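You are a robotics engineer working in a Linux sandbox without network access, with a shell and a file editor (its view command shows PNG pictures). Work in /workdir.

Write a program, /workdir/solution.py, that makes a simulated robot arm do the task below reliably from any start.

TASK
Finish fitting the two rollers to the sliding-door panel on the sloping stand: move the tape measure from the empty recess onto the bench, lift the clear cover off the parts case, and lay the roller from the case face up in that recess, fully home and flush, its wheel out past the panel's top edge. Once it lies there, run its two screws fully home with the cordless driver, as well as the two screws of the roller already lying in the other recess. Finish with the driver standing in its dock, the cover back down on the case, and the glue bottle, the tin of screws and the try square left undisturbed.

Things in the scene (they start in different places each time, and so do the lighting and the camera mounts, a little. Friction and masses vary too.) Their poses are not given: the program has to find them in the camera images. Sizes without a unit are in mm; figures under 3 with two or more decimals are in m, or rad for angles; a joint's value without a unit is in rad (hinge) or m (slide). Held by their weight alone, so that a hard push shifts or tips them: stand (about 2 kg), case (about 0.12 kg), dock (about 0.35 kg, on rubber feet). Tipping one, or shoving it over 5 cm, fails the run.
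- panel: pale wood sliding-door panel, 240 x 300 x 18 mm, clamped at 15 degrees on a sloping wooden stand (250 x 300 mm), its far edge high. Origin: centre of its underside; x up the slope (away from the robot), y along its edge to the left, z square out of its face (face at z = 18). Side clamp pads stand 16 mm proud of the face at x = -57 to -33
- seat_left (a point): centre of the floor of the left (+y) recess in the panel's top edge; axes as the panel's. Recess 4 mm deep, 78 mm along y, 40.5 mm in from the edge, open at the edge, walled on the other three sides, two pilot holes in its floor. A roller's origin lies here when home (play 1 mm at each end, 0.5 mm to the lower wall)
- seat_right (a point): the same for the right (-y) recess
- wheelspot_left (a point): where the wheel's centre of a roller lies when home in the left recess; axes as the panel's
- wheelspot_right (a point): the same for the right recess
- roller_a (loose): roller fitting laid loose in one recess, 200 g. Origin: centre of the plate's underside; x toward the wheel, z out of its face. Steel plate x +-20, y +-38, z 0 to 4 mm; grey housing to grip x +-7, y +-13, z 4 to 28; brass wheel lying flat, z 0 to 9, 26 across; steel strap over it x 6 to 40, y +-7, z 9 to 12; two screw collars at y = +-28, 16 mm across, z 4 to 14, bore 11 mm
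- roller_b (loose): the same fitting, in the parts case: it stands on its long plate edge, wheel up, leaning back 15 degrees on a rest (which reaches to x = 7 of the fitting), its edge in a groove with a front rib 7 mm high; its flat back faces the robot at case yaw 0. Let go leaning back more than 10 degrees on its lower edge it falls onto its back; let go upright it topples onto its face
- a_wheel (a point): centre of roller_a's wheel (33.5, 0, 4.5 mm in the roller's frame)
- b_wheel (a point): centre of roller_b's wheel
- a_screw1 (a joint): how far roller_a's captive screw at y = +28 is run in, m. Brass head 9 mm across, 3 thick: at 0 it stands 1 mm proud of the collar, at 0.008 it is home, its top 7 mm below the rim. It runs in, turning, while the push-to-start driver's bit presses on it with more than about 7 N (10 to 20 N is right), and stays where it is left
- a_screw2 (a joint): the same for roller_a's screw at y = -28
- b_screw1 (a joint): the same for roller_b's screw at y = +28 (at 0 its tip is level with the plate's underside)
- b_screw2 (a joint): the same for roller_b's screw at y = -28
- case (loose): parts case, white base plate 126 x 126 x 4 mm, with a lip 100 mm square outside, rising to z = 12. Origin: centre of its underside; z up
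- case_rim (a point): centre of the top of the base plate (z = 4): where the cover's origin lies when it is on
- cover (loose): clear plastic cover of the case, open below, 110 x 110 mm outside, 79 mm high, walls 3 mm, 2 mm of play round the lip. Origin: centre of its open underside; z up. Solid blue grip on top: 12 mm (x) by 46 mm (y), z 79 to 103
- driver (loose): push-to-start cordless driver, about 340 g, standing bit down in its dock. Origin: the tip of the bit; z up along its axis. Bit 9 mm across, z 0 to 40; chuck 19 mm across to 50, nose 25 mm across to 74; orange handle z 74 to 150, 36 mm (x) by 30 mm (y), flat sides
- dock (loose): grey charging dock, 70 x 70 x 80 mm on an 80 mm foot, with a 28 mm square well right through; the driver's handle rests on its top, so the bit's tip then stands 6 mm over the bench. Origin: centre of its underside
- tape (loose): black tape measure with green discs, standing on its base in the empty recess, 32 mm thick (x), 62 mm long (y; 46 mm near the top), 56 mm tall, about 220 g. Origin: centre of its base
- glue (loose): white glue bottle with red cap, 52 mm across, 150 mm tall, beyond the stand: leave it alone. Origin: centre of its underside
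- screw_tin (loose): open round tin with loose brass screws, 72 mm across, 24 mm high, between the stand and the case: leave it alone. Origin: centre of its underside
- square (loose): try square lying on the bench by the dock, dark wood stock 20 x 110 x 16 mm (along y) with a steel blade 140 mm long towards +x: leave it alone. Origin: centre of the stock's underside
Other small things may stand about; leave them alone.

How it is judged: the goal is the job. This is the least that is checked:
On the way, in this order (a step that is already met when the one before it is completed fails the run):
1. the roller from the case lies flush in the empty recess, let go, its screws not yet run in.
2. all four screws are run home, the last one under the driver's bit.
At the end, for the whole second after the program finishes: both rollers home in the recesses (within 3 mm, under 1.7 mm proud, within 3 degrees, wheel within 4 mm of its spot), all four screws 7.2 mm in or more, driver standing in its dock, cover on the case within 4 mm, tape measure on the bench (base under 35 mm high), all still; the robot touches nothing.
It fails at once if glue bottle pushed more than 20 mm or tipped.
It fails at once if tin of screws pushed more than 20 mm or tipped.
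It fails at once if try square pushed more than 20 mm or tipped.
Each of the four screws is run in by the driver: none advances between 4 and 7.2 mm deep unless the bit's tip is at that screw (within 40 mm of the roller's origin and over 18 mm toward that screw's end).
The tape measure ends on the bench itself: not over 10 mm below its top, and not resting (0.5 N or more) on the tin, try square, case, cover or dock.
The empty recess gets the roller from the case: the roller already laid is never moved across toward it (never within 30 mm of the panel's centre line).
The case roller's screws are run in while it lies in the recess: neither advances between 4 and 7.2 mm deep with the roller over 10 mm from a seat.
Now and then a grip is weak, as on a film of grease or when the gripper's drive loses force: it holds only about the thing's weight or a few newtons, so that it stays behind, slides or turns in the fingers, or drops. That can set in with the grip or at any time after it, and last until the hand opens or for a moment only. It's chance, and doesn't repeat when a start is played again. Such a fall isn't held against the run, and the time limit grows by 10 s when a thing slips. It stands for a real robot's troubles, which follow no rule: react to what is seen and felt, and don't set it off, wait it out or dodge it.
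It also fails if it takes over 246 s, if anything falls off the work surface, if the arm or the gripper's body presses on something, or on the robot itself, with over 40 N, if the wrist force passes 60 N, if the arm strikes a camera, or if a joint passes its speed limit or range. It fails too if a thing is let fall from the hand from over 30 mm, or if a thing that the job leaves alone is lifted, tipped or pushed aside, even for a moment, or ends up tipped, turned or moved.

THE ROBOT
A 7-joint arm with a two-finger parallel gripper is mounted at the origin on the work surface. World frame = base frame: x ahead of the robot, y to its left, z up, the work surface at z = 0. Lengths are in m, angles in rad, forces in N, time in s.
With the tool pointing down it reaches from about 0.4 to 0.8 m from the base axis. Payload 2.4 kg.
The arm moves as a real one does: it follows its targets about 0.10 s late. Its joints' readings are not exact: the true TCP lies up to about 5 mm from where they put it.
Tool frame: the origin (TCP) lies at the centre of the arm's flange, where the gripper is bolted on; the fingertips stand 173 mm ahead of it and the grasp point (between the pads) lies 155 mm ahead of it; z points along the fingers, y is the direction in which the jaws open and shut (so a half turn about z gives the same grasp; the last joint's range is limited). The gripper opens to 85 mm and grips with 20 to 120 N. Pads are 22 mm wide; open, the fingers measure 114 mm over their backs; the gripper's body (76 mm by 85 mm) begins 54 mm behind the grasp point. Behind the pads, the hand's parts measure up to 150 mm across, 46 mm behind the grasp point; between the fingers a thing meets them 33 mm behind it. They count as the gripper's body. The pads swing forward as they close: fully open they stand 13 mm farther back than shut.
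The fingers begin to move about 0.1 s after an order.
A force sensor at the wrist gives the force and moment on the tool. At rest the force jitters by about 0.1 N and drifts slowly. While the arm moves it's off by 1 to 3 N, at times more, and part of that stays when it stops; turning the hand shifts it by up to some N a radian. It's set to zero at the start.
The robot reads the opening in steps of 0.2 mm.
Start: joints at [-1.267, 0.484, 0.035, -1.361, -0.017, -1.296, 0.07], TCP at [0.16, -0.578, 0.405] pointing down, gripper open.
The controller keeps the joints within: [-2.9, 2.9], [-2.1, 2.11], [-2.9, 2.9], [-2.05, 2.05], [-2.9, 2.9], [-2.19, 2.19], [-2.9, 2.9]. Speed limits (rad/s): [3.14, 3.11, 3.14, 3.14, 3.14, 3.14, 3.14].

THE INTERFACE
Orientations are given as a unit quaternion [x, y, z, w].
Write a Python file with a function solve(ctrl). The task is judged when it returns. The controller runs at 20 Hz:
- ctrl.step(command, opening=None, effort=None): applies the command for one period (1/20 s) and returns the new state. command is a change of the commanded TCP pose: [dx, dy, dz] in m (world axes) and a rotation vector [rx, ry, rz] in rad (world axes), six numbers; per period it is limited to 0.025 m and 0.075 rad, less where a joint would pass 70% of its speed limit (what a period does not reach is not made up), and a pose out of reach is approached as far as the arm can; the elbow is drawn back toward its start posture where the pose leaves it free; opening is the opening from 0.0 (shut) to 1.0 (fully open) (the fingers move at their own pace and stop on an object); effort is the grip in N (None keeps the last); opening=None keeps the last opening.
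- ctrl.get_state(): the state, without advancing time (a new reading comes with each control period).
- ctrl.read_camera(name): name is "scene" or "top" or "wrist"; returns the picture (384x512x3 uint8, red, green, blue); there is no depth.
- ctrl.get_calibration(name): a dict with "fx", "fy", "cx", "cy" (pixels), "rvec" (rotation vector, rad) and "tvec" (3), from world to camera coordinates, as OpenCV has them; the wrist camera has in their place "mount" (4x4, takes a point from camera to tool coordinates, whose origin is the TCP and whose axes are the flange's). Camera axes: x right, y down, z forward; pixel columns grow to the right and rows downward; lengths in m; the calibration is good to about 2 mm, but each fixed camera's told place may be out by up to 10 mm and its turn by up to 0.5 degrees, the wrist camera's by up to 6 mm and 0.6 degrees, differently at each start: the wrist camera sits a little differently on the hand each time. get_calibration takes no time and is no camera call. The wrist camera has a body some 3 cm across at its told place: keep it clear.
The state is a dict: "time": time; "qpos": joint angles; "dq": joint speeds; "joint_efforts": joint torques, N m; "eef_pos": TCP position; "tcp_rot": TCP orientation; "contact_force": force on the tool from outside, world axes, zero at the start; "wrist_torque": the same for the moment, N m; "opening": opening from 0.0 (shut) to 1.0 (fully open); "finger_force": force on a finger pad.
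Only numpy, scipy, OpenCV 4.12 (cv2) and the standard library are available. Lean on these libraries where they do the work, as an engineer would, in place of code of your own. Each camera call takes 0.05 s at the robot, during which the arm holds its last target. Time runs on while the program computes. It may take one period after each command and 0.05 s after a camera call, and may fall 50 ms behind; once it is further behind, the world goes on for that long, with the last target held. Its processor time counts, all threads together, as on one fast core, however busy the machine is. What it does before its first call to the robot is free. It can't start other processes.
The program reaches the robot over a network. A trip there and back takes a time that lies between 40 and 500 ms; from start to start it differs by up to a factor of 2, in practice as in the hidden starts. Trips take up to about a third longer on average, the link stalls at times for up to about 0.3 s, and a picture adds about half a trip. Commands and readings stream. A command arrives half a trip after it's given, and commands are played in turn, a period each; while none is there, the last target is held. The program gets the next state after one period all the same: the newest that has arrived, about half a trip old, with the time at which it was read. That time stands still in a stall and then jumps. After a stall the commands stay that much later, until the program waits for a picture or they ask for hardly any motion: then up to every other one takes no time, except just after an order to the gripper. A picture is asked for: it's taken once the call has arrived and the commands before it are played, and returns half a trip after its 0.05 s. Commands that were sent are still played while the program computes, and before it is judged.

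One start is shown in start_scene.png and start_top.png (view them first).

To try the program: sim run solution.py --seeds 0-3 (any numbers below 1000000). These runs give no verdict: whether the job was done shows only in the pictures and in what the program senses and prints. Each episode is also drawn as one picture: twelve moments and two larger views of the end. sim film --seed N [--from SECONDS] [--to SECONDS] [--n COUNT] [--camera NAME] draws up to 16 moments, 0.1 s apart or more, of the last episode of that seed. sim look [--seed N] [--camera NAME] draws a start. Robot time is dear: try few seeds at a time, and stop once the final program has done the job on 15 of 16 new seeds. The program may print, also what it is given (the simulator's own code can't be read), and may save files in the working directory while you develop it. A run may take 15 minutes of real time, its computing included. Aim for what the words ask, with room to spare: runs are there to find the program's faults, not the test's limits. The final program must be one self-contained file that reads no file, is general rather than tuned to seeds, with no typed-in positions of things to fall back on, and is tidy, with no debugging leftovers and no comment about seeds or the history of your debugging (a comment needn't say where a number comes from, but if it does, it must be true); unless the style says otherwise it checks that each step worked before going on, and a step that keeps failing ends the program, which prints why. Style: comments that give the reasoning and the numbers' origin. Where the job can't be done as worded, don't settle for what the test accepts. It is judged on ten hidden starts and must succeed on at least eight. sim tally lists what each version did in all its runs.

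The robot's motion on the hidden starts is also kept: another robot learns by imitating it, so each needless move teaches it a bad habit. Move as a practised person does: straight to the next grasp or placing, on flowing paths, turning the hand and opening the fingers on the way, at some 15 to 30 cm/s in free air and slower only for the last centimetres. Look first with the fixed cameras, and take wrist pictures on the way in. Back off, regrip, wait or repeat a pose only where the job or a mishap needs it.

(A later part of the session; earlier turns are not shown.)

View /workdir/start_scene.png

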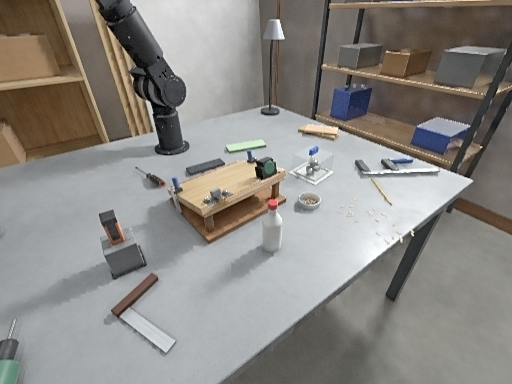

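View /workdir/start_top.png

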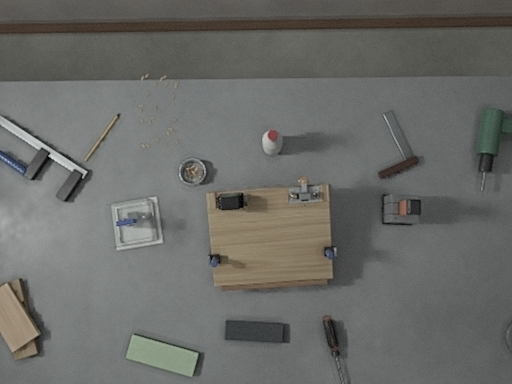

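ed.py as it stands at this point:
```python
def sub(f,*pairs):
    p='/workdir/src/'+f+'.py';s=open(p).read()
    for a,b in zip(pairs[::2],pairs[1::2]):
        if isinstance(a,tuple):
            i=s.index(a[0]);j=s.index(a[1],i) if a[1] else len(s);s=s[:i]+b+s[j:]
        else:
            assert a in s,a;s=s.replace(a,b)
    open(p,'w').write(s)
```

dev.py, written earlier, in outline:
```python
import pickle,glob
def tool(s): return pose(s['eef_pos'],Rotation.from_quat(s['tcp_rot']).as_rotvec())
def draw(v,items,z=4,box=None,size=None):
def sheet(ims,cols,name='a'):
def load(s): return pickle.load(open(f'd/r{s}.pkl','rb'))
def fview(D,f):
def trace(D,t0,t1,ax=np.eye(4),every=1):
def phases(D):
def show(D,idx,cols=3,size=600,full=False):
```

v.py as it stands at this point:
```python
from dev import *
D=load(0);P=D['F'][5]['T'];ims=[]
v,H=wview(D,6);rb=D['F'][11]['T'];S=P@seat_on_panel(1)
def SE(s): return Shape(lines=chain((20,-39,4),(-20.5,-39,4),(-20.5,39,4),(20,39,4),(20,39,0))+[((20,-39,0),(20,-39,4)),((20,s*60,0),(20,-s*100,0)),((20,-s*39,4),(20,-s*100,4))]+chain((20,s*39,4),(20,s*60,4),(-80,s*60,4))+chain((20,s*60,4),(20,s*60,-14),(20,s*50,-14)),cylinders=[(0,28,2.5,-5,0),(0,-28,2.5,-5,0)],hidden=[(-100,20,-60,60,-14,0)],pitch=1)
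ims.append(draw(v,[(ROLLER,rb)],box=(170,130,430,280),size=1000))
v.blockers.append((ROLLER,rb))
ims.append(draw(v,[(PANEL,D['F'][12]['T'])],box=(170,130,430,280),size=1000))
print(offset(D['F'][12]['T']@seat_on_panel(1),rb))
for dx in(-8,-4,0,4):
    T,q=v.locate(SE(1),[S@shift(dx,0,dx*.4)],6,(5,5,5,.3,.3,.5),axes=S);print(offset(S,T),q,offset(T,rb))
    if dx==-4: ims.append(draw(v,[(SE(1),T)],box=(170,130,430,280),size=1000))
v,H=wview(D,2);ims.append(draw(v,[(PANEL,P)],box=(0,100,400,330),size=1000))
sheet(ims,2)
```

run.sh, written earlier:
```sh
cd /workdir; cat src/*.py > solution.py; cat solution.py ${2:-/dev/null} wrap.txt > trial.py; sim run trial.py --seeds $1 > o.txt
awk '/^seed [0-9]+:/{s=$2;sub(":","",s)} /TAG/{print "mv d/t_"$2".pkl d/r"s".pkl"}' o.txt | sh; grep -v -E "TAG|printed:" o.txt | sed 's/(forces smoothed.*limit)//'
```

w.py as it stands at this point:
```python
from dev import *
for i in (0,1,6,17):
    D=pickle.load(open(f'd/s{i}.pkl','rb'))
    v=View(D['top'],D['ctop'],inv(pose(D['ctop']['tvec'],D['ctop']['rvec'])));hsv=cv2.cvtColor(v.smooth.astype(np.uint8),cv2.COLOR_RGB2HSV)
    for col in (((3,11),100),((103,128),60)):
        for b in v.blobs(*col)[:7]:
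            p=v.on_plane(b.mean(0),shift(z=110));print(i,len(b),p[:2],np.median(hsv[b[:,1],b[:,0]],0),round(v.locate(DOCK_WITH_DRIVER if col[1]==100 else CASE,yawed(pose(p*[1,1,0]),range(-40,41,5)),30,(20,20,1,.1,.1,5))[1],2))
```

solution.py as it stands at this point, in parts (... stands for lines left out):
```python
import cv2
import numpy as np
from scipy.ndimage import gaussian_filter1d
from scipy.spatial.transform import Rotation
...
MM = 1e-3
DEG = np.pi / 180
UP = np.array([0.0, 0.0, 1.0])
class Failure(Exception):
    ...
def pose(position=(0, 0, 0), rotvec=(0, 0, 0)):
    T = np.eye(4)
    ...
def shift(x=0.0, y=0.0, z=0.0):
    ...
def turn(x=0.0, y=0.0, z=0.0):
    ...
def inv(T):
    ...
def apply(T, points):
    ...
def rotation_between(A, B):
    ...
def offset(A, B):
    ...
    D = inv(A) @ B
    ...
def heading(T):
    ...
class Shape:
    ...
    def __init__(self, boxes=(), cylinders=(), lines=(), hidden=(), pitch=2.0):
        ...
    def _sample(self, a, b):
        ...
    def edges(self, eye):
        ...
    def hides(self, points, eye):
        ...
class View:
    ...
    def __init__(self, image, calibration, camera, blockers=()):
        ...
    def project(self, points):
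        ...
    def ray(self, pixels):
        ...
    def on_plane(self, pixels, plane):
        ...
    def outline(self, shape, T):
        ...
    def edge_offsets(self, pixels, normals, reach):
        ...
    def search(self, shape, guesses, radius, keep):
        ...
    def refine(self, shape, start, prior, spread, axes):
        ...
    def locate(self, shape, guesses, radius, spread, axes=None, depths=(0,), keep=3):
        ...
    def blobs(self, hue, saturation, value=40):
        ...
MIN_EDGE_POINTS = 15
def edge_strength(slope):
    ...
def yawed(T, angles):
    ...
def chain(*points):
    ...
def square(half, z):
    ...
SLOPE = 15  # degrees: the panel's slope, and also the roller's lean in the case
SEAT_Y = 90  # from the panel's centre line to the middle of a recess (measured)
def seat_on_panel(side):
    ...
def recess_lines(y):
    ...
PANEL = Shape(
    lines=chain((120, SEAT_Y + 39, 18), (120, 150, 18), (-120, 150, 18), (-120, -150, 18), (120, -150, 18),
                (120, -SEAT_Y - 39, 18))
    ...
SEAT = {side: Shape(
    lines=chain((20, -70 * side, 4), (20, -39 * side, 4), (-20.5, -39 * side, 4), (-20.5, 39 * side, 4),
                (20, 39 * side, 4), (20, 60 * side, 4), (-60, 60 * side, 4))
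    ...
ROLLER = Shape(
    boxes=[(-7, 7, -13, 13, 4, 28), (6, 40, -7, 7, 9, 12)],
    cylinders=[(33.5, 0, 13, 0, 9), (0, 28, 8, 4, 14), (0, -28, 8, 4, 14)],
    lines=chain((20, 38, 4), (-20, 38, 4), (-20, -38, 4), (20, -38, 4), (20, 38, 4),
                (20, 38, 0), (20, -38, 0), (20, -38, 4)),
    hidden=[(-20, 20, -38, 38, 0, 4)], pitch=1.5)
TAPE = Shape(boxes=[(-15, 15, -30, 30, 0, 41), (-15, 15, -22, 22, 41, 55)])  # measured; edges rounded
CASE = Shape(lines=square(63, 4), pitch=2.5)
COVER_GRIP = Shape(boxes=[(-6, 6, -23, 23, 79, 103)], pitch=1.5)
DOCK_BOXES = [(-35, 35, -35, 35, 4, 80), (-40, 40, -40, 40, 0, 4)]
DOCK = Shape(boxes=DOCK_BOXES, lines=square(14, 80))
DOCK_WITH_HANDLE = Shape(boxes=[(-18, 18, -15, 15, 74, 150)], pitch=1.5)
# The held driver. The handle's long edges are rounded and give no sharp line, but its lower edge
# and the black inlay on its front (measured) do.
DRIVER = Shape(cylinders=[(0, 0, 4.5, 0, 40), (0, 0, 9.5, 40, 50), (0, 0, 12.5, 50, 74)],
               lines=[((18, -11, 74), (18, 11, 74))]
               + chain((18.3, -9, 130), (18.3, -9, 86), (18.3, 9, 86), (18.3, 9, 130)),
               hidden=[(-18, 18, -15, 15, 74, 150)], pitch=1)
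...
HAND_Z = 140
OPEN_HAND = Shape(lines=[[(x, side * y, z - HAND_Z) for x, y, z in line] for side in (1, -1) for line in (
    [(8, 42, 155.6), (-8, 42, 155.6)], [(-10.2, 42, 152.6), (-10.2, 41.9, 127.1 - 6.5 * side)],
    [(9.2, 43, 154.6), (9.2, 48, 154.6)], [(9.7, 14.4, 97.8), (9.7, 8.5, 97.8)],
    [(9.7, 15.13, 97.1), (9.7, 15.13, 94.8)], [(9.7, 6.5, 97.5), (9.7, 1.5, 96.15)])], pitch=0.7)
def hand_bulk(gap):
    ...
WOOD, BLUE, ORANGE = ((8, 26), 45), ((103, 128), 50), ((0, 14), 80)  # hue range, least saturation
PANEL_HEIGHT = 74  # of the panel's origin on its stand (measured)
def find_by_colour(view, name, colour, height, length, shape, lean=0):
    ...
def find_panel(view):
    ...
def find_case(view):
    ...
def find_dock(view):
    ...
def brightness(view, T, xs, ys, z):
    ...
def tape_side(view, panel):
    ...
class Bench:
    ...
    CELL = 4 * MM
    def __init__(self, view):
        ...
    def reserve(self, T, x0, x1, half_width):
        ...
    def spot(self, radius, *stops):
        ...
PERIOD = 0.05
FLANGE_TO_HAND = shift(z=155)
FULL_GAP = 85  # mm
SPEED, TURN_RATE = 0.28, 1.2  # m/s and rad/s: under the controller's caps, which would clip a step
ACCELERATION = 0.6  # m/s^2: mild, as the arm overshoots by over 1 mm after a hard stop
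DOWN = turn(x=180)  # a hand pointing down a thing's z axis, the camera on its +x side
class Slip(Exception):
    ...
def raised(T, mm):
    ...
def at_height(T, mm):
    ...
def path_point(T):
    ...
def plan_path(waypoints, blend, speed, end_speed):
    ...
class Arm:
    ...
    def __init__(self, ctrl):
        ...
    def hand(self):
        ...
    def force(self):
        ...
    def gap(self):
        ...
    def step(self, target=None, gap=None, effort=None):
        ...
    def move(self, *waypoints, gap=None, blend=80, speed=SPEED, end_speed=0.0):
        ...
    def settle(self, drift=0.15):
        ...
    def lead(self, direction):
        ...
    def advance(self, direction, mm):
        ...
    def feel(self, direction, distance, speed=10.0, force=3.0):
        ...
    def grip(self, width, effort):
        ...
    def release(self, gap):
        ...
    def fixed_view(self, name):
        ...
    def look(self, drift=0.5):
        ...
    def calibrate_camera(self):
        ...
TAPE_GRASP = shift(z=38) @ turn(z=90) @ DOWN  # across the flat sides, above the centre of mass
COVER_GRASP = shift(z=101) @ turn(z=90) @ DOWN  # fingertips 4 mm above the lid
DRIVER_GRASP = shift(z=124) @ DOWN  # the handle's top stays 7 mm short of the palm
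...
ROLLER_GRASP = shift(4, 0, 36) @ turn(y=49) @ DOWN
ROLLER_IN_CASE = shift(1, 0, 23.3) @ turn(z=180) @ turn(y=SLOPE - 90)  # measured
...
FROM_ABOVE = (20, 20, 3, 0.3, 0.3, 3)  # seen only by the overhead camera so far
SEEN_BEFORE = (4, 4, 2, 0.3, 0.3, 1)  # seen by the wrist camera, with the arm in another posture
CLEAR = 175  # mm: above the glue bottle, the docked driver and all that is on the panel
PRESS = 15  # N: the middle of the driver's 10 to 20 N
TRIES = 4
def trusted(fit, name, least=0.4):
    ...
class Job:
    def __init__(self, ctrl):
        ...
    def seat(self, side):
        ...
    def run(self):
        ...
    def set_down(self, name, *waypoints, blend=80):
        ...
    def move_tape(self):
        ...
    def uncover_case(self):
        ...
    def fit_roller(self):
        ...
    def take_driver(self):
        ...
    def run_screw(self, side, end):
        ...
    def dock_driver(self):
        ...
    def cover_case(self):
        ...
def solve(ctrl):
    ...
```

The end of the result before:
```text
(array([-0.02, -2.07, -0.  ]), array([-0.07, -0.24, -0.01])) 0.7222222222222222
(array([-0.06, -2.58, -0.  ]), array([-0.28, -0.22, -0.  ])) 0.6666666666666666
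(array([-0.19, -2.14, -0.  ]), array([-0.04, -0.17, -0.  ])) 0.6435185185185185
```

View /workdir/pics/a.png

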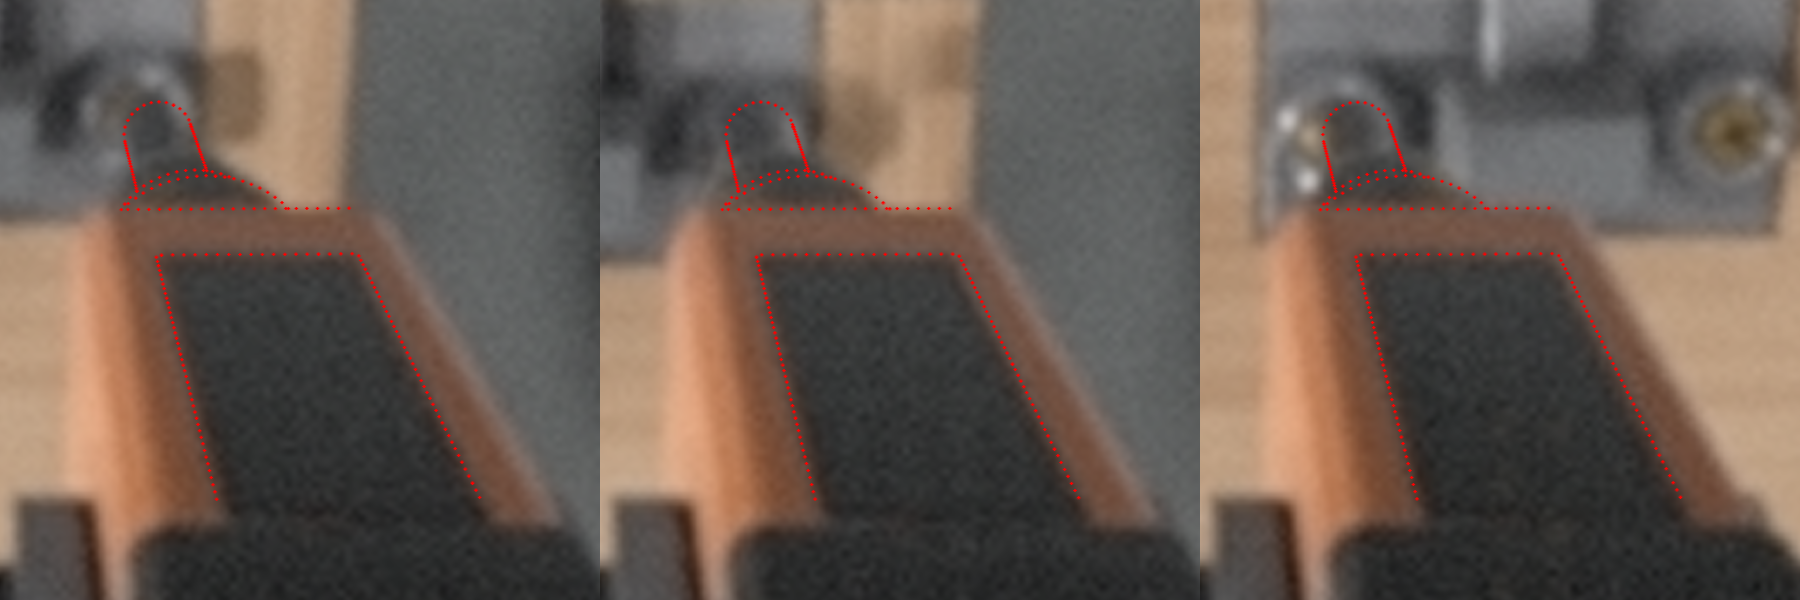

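```bash
cd /workdir; time sh run.sh 0-1
```

```text
seed 0: ran (1.59 s, 0.05 s of it while the program computed)
  peaks : {'wrist_N': 0.02, 'joint_speed': 0.0}
    Traceback (most recent call last):
      File "/workdir/trial.py", line 867, in solve
        try: _solve(w)
             ~~~~~~^^^
      File "/workdir/trial.py", line 849, in solve
        Job(ctrl).run()
        ~~~^^^^^^
      File "/workdir/trial.py", line 673, in __init__
        self.panel, self.case, self.dock = find_panel(top), find_case(top), find_dock(top)
                                                                            ~~~~~~~~~^^^^^
      File "/workdir/trial.py", line 391, in find_dock
        return find_by_colour(view, "driver in its dock", ORANGE, 115, (15, 70), DOCK_WITH_DRIVER)
                                                                                 ^^^^^^^^^^^^^^^^
    NameError: name 'DOCK_WITH_DRIVER' is not defined
    
seed 1: ran (1.65 s, 0.05 s of it while the program computed)
  peaks : {'wrist_N': 0.02, 'joint_speed': 0.0}
    Traceback (most recent call last):
      File "/workdir/trial.py", line 867, in solve
        try: _solve(w)
             ~~~~~~^^^
      File "/workdir/trial.py", line 849, in solve
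        Job(ctrl).run()
        ~~~^^^^^^
      File "/workdir/trial.py", line 673, in __init__
        self.panel, self.case, self.dock = find_panel(top), find_case(top), find_dock(top)
                                                                            ~~~~~~~~~^^^^^
      File "/workdir/trial.py", line 391, in find_dock
        return find_by_colour(view, "driver in its dock", ORANGE, 115, (15, 70), DOCK_WITH_DRIVER)
                                                                                 ^^^^^^^^^^^^^^^^
    NameError: name 'DOCK_WITH_DRIVER' is not defined
    
2 run

real	0m7.751s
user	0m0.074s
sys	0m0.049s
```

```bash
cd /workdir; export OPENBLAS_NUM_THREADS=1; python3 - <<'E'
from ed import sub
sub('b_models',"DOCK_WITH_HANDLE =","DOCK_WITH_DRIVER = Shape(boxes=DOCK_BOXES + [(-18, 18, -15, 15, 80, 156)], pitch=3)\nHANDLE =")
E
cat > toptest.py <<'E'
from dev import *
class C:
    def __init__(s,D): s.D=D
    def get_state(s): return s.D['s']
    def get_calibration(s,n): return s.D['c'+n]
    def read_camera(s,n): return s.D[n]
for i in range(18):
    j=Job(C(pickle.load(open(f'd/s{i}.pkl','rb'))));print(i,*[(T[:3,3]*1e3).astype(int).tolist()+[int(heading(T))] for T in(j.panel,j.case,j.dock,j.tape_spot,j.cover_spot)])
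E
python3 toptest.py && time sh run.sh 0-1
```

```text
0 [529, -44, 73, -6] [528, 359, 0, 6] [556, -325, 0, 3] [578, 204, 0, 6] [506, 532, 0, 6]
1 [511, 11, 73, 6] [545, 338, 0, -5] [553, -317, 0, 15] [366, 248, 0, -5] [370, 400, 0, -5]
2 [513, -43, 74, -5] [539, 334, 0, -2] [582, -311, 0, -5] [578, 196, 0, -2] [506, 512, 0, -2]
3 [496, -55, 74, 1] [552, 325, 0, 6] [601, -352, 0, 14] [454, 192, 0, 6] [378, 324, 0, 6]
4 [533, -28, 73, -6] [544, 331, 0, 13] [588, -320, 0, 0] [418, 236, 0, 13] [494, 496, 0, 13]
5 [531, -10, 73, -3] [535, 331, 0, 11] [557, -309, 0, 5] [362, 240, 0, 11] [482, 496, 0, 11]
6 [515, -45, 73, -1] [566, 301, 0, 9] [551, -354, 0, 9] [438, 204, 0, 9] [518, 468, 0, 9]
7 [521, -8, 73, -3] [534, 317, 0, 0] [554, -328, 0, -14] [394, 248, 0, 0] [498, 492, 0, 0]
8 [508, -4, 73, 3] [537, 312, 0, 8] [552, -345, 0, -15] [402, 240, 0, 8] [510, 484, 0, 8]
9 [546, -40, 73, 3] [535, 310, 0, 13] [597, -301, 0, 11] [410, 200, 0, 13] [486, 476, 0, 13]
10 [539, -49, 73, -5] [541, 341, 0, 9] [589, -341, 0, 0] [586, 196, 0, 9] [370, 324, 0, 9]
11 [487, -32, 73, -6] [539, 344, 0, -10] [546, -331, 0, -5] [410, 228, 0, -10] [370, 376, 0, -10]
12 [506, 4, 73, -4] [555, 317, 0, -2] [595, -302, 0, -15] [394, 264, 0, -2] [486, 492, 0, -2]
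13 [542, -3, 74, -3] [577, 317, 0, 9] [595, -301, 0, 7] [438, 252, 0, 9] [514, 484, 0, 9]
14 [531, -32, 74, 5] [519, 352, 0, -2] [593, -321, 0, 5] [430, 208, 0, -2] [486, 528, 0, -2]
15 [527, -7, 74, -6] [570, 343, 0, -13] [595, -330, 0, 9] [418, 256, 0, -13] [406, 408, 0, -13]
16 [515, -43, 73, -2] [556, 306, 0, 13] [554, -337, 0, -12] [410, 208, 0, 13] [482, 468, 0, 13]
17 [523, -44, 73, -1] [546, 319, 0, 9] [560, -318, 0, 14] [426, 208, 0, 9] [490, 484, 0, 9]
seed 0: ran (69.84 s, 0.17 s of it while the program computed)
  peaks : {'wrist_N': 16.28, 'joint_speed': 0.4}
    held [-1.  -0.7 -0.6] [0.1 0.6 0.1] seat [-3.1 -0.8  2.6] [-0.   0.  -0.8]
    floor True [ 1.8 -0.1 -0.5]
    wall True [-1.   0.  -0.2]
    laid [ 0.5  0.6 -0.1] [ 0.6 -1.  -0.4]
    tip [ 0.4 -1.3 -0. ] [ 0.1 -0.2 -0. ] roller [-0.8 -0.1 -1.8] [ 0.  -0.   0.8]
    touch 33.2 [ 0.2 -0.1 -2.1]
    depth 34.4 0.8514874062369449
    tip [ 0.3  0.3 -0. ] [ 0.2 -0.2 -0. ] roller [ 1.1 -0.6 -0. ] [ 0.   0.  -0.1]
    touch 37.0 [ 0.3 -0.4 -0.5]
    depth 39.9 7.002981660955081
    tip [-0.   0.1 -0. ] [ 0.1 -0.  -0. ] roller [-1.5  2.5  0. ] [0.  0.  0.3]
    touch 42.8 [ 1.  -0.3  1.1]
    depth 46.4 8.056961173040625
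    tip [ 0.1  0.2 -0. ] [ 0.1 -0.1 -0. ] roller [0.4 0.  0. ] [-0.   0.   0.6]
    touch 48.9 [ 0.5 -0.1  0.3]
    depth 52.4 8.071309675327994
    dock [-0.1  0.4 -0.1] [ 0.  -0.  -0.1]
    docked True [-0.  -0.1  6.9]
    cover [ 0.1 -1.1  0. ] [ 0.  0. -0.] case [-0.7  0.2  0.4] [-0.  -0.   0.1]
    covered True [ 0.3 -0.2  7. ]
seed 1: ran (67.09 s, 0.35 s of it while the program computed)
  peaks : {'wrist_N': 14.33, 'joint_speed': 0.44}
    held [-1.2 -0.4  1.1] [0.2 0.3 0. ] seat [-3.5  2.1  2.4] [-0.1 -0.  -0.3]
    floor True [ 2.  -0.1 -0.7]
    wall True [-1.5 -0.1 -0.5]
    laid [ 1.2  0.6 -0.2] [-0.  -1.1  0.3]
    tip [-2.8  1.1 -0. ] [ 1.  -0.2 -0. ] roller [-1.3  0.3 -1.2] [-0.   0.   0.5]
    touch 34.0 [ 0.1 -0.1 -3.9]
    depth 35.4 1.2742459411349063
    tip [ 0.4  0.2 -0. ] [ 0.1 -0.2 -0. ] roller [ 0.6 -0.7 -0. ] [-0.  -0.  -0.3]
    touch 38.0 [ 0.3 -0.2 -0.1]
    depth 39.5 1.79479805471916
    tip [ 0.1  0.4 -0. ] [ 0.2 -0.1 -0. ] roller [ 1.3  1.6 -0. ] [-0.  -0.   0.3]
    touch 42.8 [ 0.5 -0.1 -1.3]
    depth 43.9 0.5068944271583372
    tip [ 0.3  0.3 -0. ] [ 0.1 -0.2 -0. ] roller [ 0.4 -1.1  0. ] [ 0.   0.  -0.2]
    touch 46.6 [ 0.4 -0.1 -0.1]
    depth 49.6 6.921657129082735
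    dock [-0.5  1.7 -0.1] [-0.   0.  -0.6]
    docked True [-0.3 -0.4  5.6]
    cover [-0.   0.7 -0. ] [-0. -0.  0.] case [-0.2 -0.3 -0.1] [ 0.  -0.   0.1]
    covered True [-0.   0.   4.5]
seed 0 drawn, picture: /workdir/pics/film_24_0.png
seed 1 drawn, picture: /workdir/pics/film_24_1.png
2 run

real	4m24.039s
user	0m0.071s
sys	0m0.053s
```

```bash
cd /workdir; export OPENBLAS_NUM_THREADS=1; cat > v.py <<'E'
from dev import *
ims=[]
for s in (0,1):
    D=load(s);print([(f['i'],f['shape'],round(f['q'],2)) for f in D['F']])
    for k,f in enumerate(D['F']):
        if f['shape']=='DRIVER':
            g=D['F'][k+1];v=fview(D,f);c=v.project(g['T'][:3,3]);ims.append(draw(v,[(DRIVER,f['T']),(ROLLER,g['T'])],box=(c[0]-52,c[1]-55,c[0]+52,c[1]+55),size=660));P=g['T']
    if s==0: trace(D,31.9,34.5,P,2);print();trace(D,42.5,46.9,P,4)
sheet(ims[:3]+ims[4:7],3)
E
python3 v.py
```

View /workdir/pics/a.png

```text
[(1, 'OPEN_HAND', 1.0), (0, 'PANEL', 0.9), (0, 'CASE', 1.0), (0, 'DOCK_WITH_DRIVER', 0.76), (2, 'TAPE', 0.63), (2, 'PANEL', 0.85), (3, 'CASE', 0.92), (3, 'COVER_GRIP', 0.57), (4, 'CASE', 1.0), (4, 'ROLLER', 0.57), (5, 'ROLLER', 0.66), (5, None, 0.85), (6, 'ROLLER', 0.58), (7, 'DOCK_WITH_DRIVER', 0.72), (7, 'HANDLE', 0.67), (8, 'DRIVER', 0.74), (8, 'ROLLER', 0.7), (9, 'DRIVER', 0.72), (9, 'ROLLER', 0.63), (10, 'DRIVER', 0.65), (10, 'ROLLER', 0.66), (11, 'DRIVER', 0.71), (11, 'ROLLER', 0.73), (12, 'DOCK', 0.78), (13, 'COVER_GRIP', 0.62), (13, 'CASE', 0.99)]
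31.94 advance<feel cmd [0.4 0.1 0.2] pos [0. 0. 0.] F [-2.9 -1.  -3.9] g 29.0 79
32.03 advance<feel cmd [ 0.4  0.1 -0.4] pos [ 0.29  0.32 -0.64] F [-2.5 -0.8 -2.4] g 29.0 79
32.14 advance<feel cmd [ 0.4  0.1 -1. ] pos [ 0.58  0.79 -0.68] F [-2.9 -0.9 -2.7] g 29.0 79
32.23 advance<feel cmd [ 0.4  0.1 -1.6] pos [ 0.73  0.85 -0.65] F [-2.7 -0.8 -3.1] g 29.0 79
32.33 advance<feel cmd [ 0.4  0.1 -2.2] pos [ 0.71  0.39 -0.65] F [-2.8 -1.  -3.1] g 29.0 79
32.43 advance<feel cmd [ 0.4  0.1 -2.8] pos [ 0.73  0.09 -1.2 ] F [-2.8 -1.1 -2.9] g 29.0 79
32.53 advance<feel cmd [ 0.4  0.1 -3.4] pos [ 0.79  0.05 -1.96] F [-2.7 -0.8 -3.1] g 29.0 79
32.64 advance<feel cmd [ 0.4  0.1 -4. ] pos [ 0.79  0.05 -2.77] F [-2.5 -1.2 -2.7] g 29.0 79
32.73 advance<feel cmd [ 0.4  0.1 -4.6] pos [ 0.57  0.06 -3.54] F [-2.6 -0.9 -2.9] g 29.0 79
32.84 advance<feel cmd [ 0.4  0.1 -5.2] pos [ 0.46  0.06 -4.32] F [-2.7 -1.  -2.9] g 29.0 79
32.94 advance<feel cmd [ 0.4  0.1 -5.8] pos [ 0.43  0.06 -4.96] F [-2.9 -1.  -3. ] g 29.0 79
33.03 advance<feel cmd [ 0.4  0.1 -6.4] pos [ 0.4   0.07 -5.53] F [-2.8 -1.  -2.8] g 29.0 79
33.14 advance<feel cmd [ 0.4  0.1 -7. ] pos [ 0.41  0.05 -5.94] F [-3.  -0.2  3.1] g 29.0 80
33.23 move<run_scr cmd [ 0.3  0.1 -5.9] pos [ 0.42  0.06 -6.04] F [-3.3 -0.2  4.1] g 29.0 80
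33.34 move<run_scr cmd [-0.  -0.1 -5.9] pos [ 0.36  0.05 -6.02] F [-3.  -0.3  2.8] g 29.0 80
33.44 advance<run_ cmd [-0.1 -0.1 -6.2] pos [ 0.29 -0.   -6.01] F [-2.7 -0.1  1.9] g 29.0 80
33.54 advance<run_ cmd [-0.1 -0.1 -6.6] pos [ 0.17 -0.03 -6.04] F [-2.5  0.1  3.4] g 29.0 80
33.64 advance<run_ cmd [-0.1 -0.1 -7. ] pos [ 0.11 -0.02 -6.09] F [-2.5  0.2  3.9] g 29.0 80
33.74 advance<run_ cmd [-0.1 -0.1 -7.4] pos [ 0.02 -0.01 -6.24] F [-2.7  0.1  4.4] g 29.0 80
33.83 advance<run_ cmd [-0.1 -0.1 -7.7] pos [ 0.03 -0.03 -6.47] F [-2.6  0.6  7.6] g 29.0 80
33.93 advance<run_ cmd [-0.1 -0.1 -7.9] pos [ 0.03 -0.04 -6.62] F [-3.2  0.7  9.6] g 29.0 80
34.04 advance<run_ cmd [-0.1 -0.1 -8. ] pos [ 0.02 -0.04 -6.7 ] F [-3.1  0.8 10.4] g 29.0 81
34.14 advance<run_ cmd [-0.1 -0.1 -8. ] pos [ 0.01 -0.03 -6.74] F [-3.2  0.7 10.8] g 29.0 81
34.24 advance<run_ cmd [-0.1 -0.1 -8. ] pos [-0.01 -0.03 -6.77] F [-3.1  0.9 11.2] g 29.0 81
34.33 advance<run_ cmd [-0.1 -0.1 -8. ] pos [-0.03 -0.03 -6.79] F [-3.2  1.  11.3] g 29.0 81
34.43 advance<run_ cmd [-0.1 -0.1 -8. ] pos [-0.05 -0.03 -6.81] F [-3.1  1.  11.6] g 29.0 81

42.58 advance<feel cmd [-0.3  0.1 -1.2] pos [0. 0. 0.] F [-2.8 -1.2 -2.8] g 29.0 79
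42.78 advance<feel cmd [-0.3  0.1 -2.4] pos [ 0.11 -0.17 -0.72] F [-2.9 -0.7  4. ] g 29.0 80
42.98 move<run_scr cmd [-0.1  0.2 -0.8] pos [-0.03 -0.08 -0.94] F [-2.5 -1.5  1.5] g 29.0 80
43.18 advance<run_ cmd [-0.   0.2 -1.8] pos [-0.19  0.07 -1.03] F [-1.9 -1.3  4.1] g 29.0 80
43.38 advance<run_ cmd [-0.   0.2 -2.6] pos [-0.07  0.12 -1.72] F [-1.3 -1.   5.2] g 29.0 80
43.58 advance<run_ cmd [-0.   0.2 -3. ] pos [ 0.01  0.13 -2.1 ] F [-2.  -1.3  7.6] g 29.0 80
43.77 advance<run_ cmd [-0.   0.2 -3.4] pos [-0.03  0.14 -2.39] F [-2.1 -1.2  9. ] g 29.0 80
43.88 advance<run_ cmd [-0.   0.2 -3.5] pos [-0.    0.14 -2.45] F [-2.2 -1.3  9.4] g 29.0 80
44.18 advance<run_ cmd [-0.   0.2 -3.9] pos [-0.09 -0.05 -3.14] F [-2.5 -1.8  4.7] g 29.0 80
44.38 advance<run_ cmd [-0.   0.2 -4.6] pos [-0.07 -0.07 -3.64] F [-3.5 -2.5  4.7] g 29.0 80
44.58 advance<run_ cmd [-0.   0.2 -5.3] pos [-0.02 -0.06 -4.29] F [-3.8 -2.8  5.2] g 29.0 80
44.77 advance<run_ cmd [-0.   0.2 -5.9] pos [ 0.04 -0.05 -4.91] F [-4.6 -3.4  5.4] g 29.0 80
44.98 advance<run_ cmd [-0.   0.2 -6.5] pos [-0.01  0.07 -5.68] F [-3.8 -3.3  5. ] g 29.0 80
45.17 advance<run_ cmd [-0.   0.2 -7.1] pos [-0.02  0.14 -6.3 ] F [-3.8 -3.7  5.5] g 29.0 80
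45.35 advance<run_ cmd [-0.   0.2 -7.7] pos [-0.04  0.13 -6.86] F [-3.7 -3.7  5.2] g 29.0 80
45.58 advance<run_ cmd [-0.   0.2 -8.4] pos [-0.05  0.13 -7.57] F [-3.7 -3.9  5.3] g 29.0 80
45.77 advance<run_ cmd [-0.   0.2 -9. ] pos [-0.06  0.13 -8.19] F [-3.6 -3.8  5.4] g 29.0 80
45.98 advance<run_ cmd [-0.   0.2 -9.6] pos [-0.06  0.14 -8.78] F [-3.8 -3.6  8.3] g 29.0 80
46.18 advance<run_ cmd [-0.   0.2 -9.8] pos [-0.05  0.14 -8.86] F [-4.5 -3.5 12.3] g 29.0 81
46.38 advance<run_ cmd [-0.   0.2 -9.6] pos [-0.1   0.14 -8.89] F [-4.6 -3.6 12.8] g 29.0 81
46.58 move<run_scr cmd [-0.1  0.2 -5.9] pos [-0.15  0.14 -8.87] F [-4.  -3.7 11.5] g 29.0 81
46.77 move<run_scr cmd [-6.5  4.4 10.4] pos [-1.62  0.56 -4.43] F [-1.1 -4.2 -4.6] g 29.0 79
[(1, 'OPEN_HAND', 1.0), (0, 'PANEL', 0.86), (0, 'CASE', 1.0), (0, 'DOCK_WITH_DRIVER', 0.26), (0, 'DOCK_WITH_DRIVER', 0.79), (2, 'TAPE', 0.66), (2, 'PANEL', 0.87), (3, 'CASE', 0.92), (3, 'COVER_GRIP', 0.58), (4, 'CASE', 1.0), (4, 'ROLLER', 0.59), (5, 'ROLLER', 0.68), (5, None, 0.86), (6, 'ROLLER', 0.59), (7, 'DOCK_WITH_DRIVER', 0.4), (7, 'HANDLE', 0.42), (8, 'DRIVER', 0.69), (8, 'ROLLER', 0.65), (9, 'DRIVER', 0.67), (9, 'ROLLER', 0.65), (10, 'DRIVER', 0.75), (10, 'ROLLER', 0.63), (11, 'DRIVER', 0.75), (11, 'ROLLER', 0.64), (12, 'DOCK', 0.62), (13, 'COVER_GRIP', 0.44), (13, 'CASE', 1.0)]
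```

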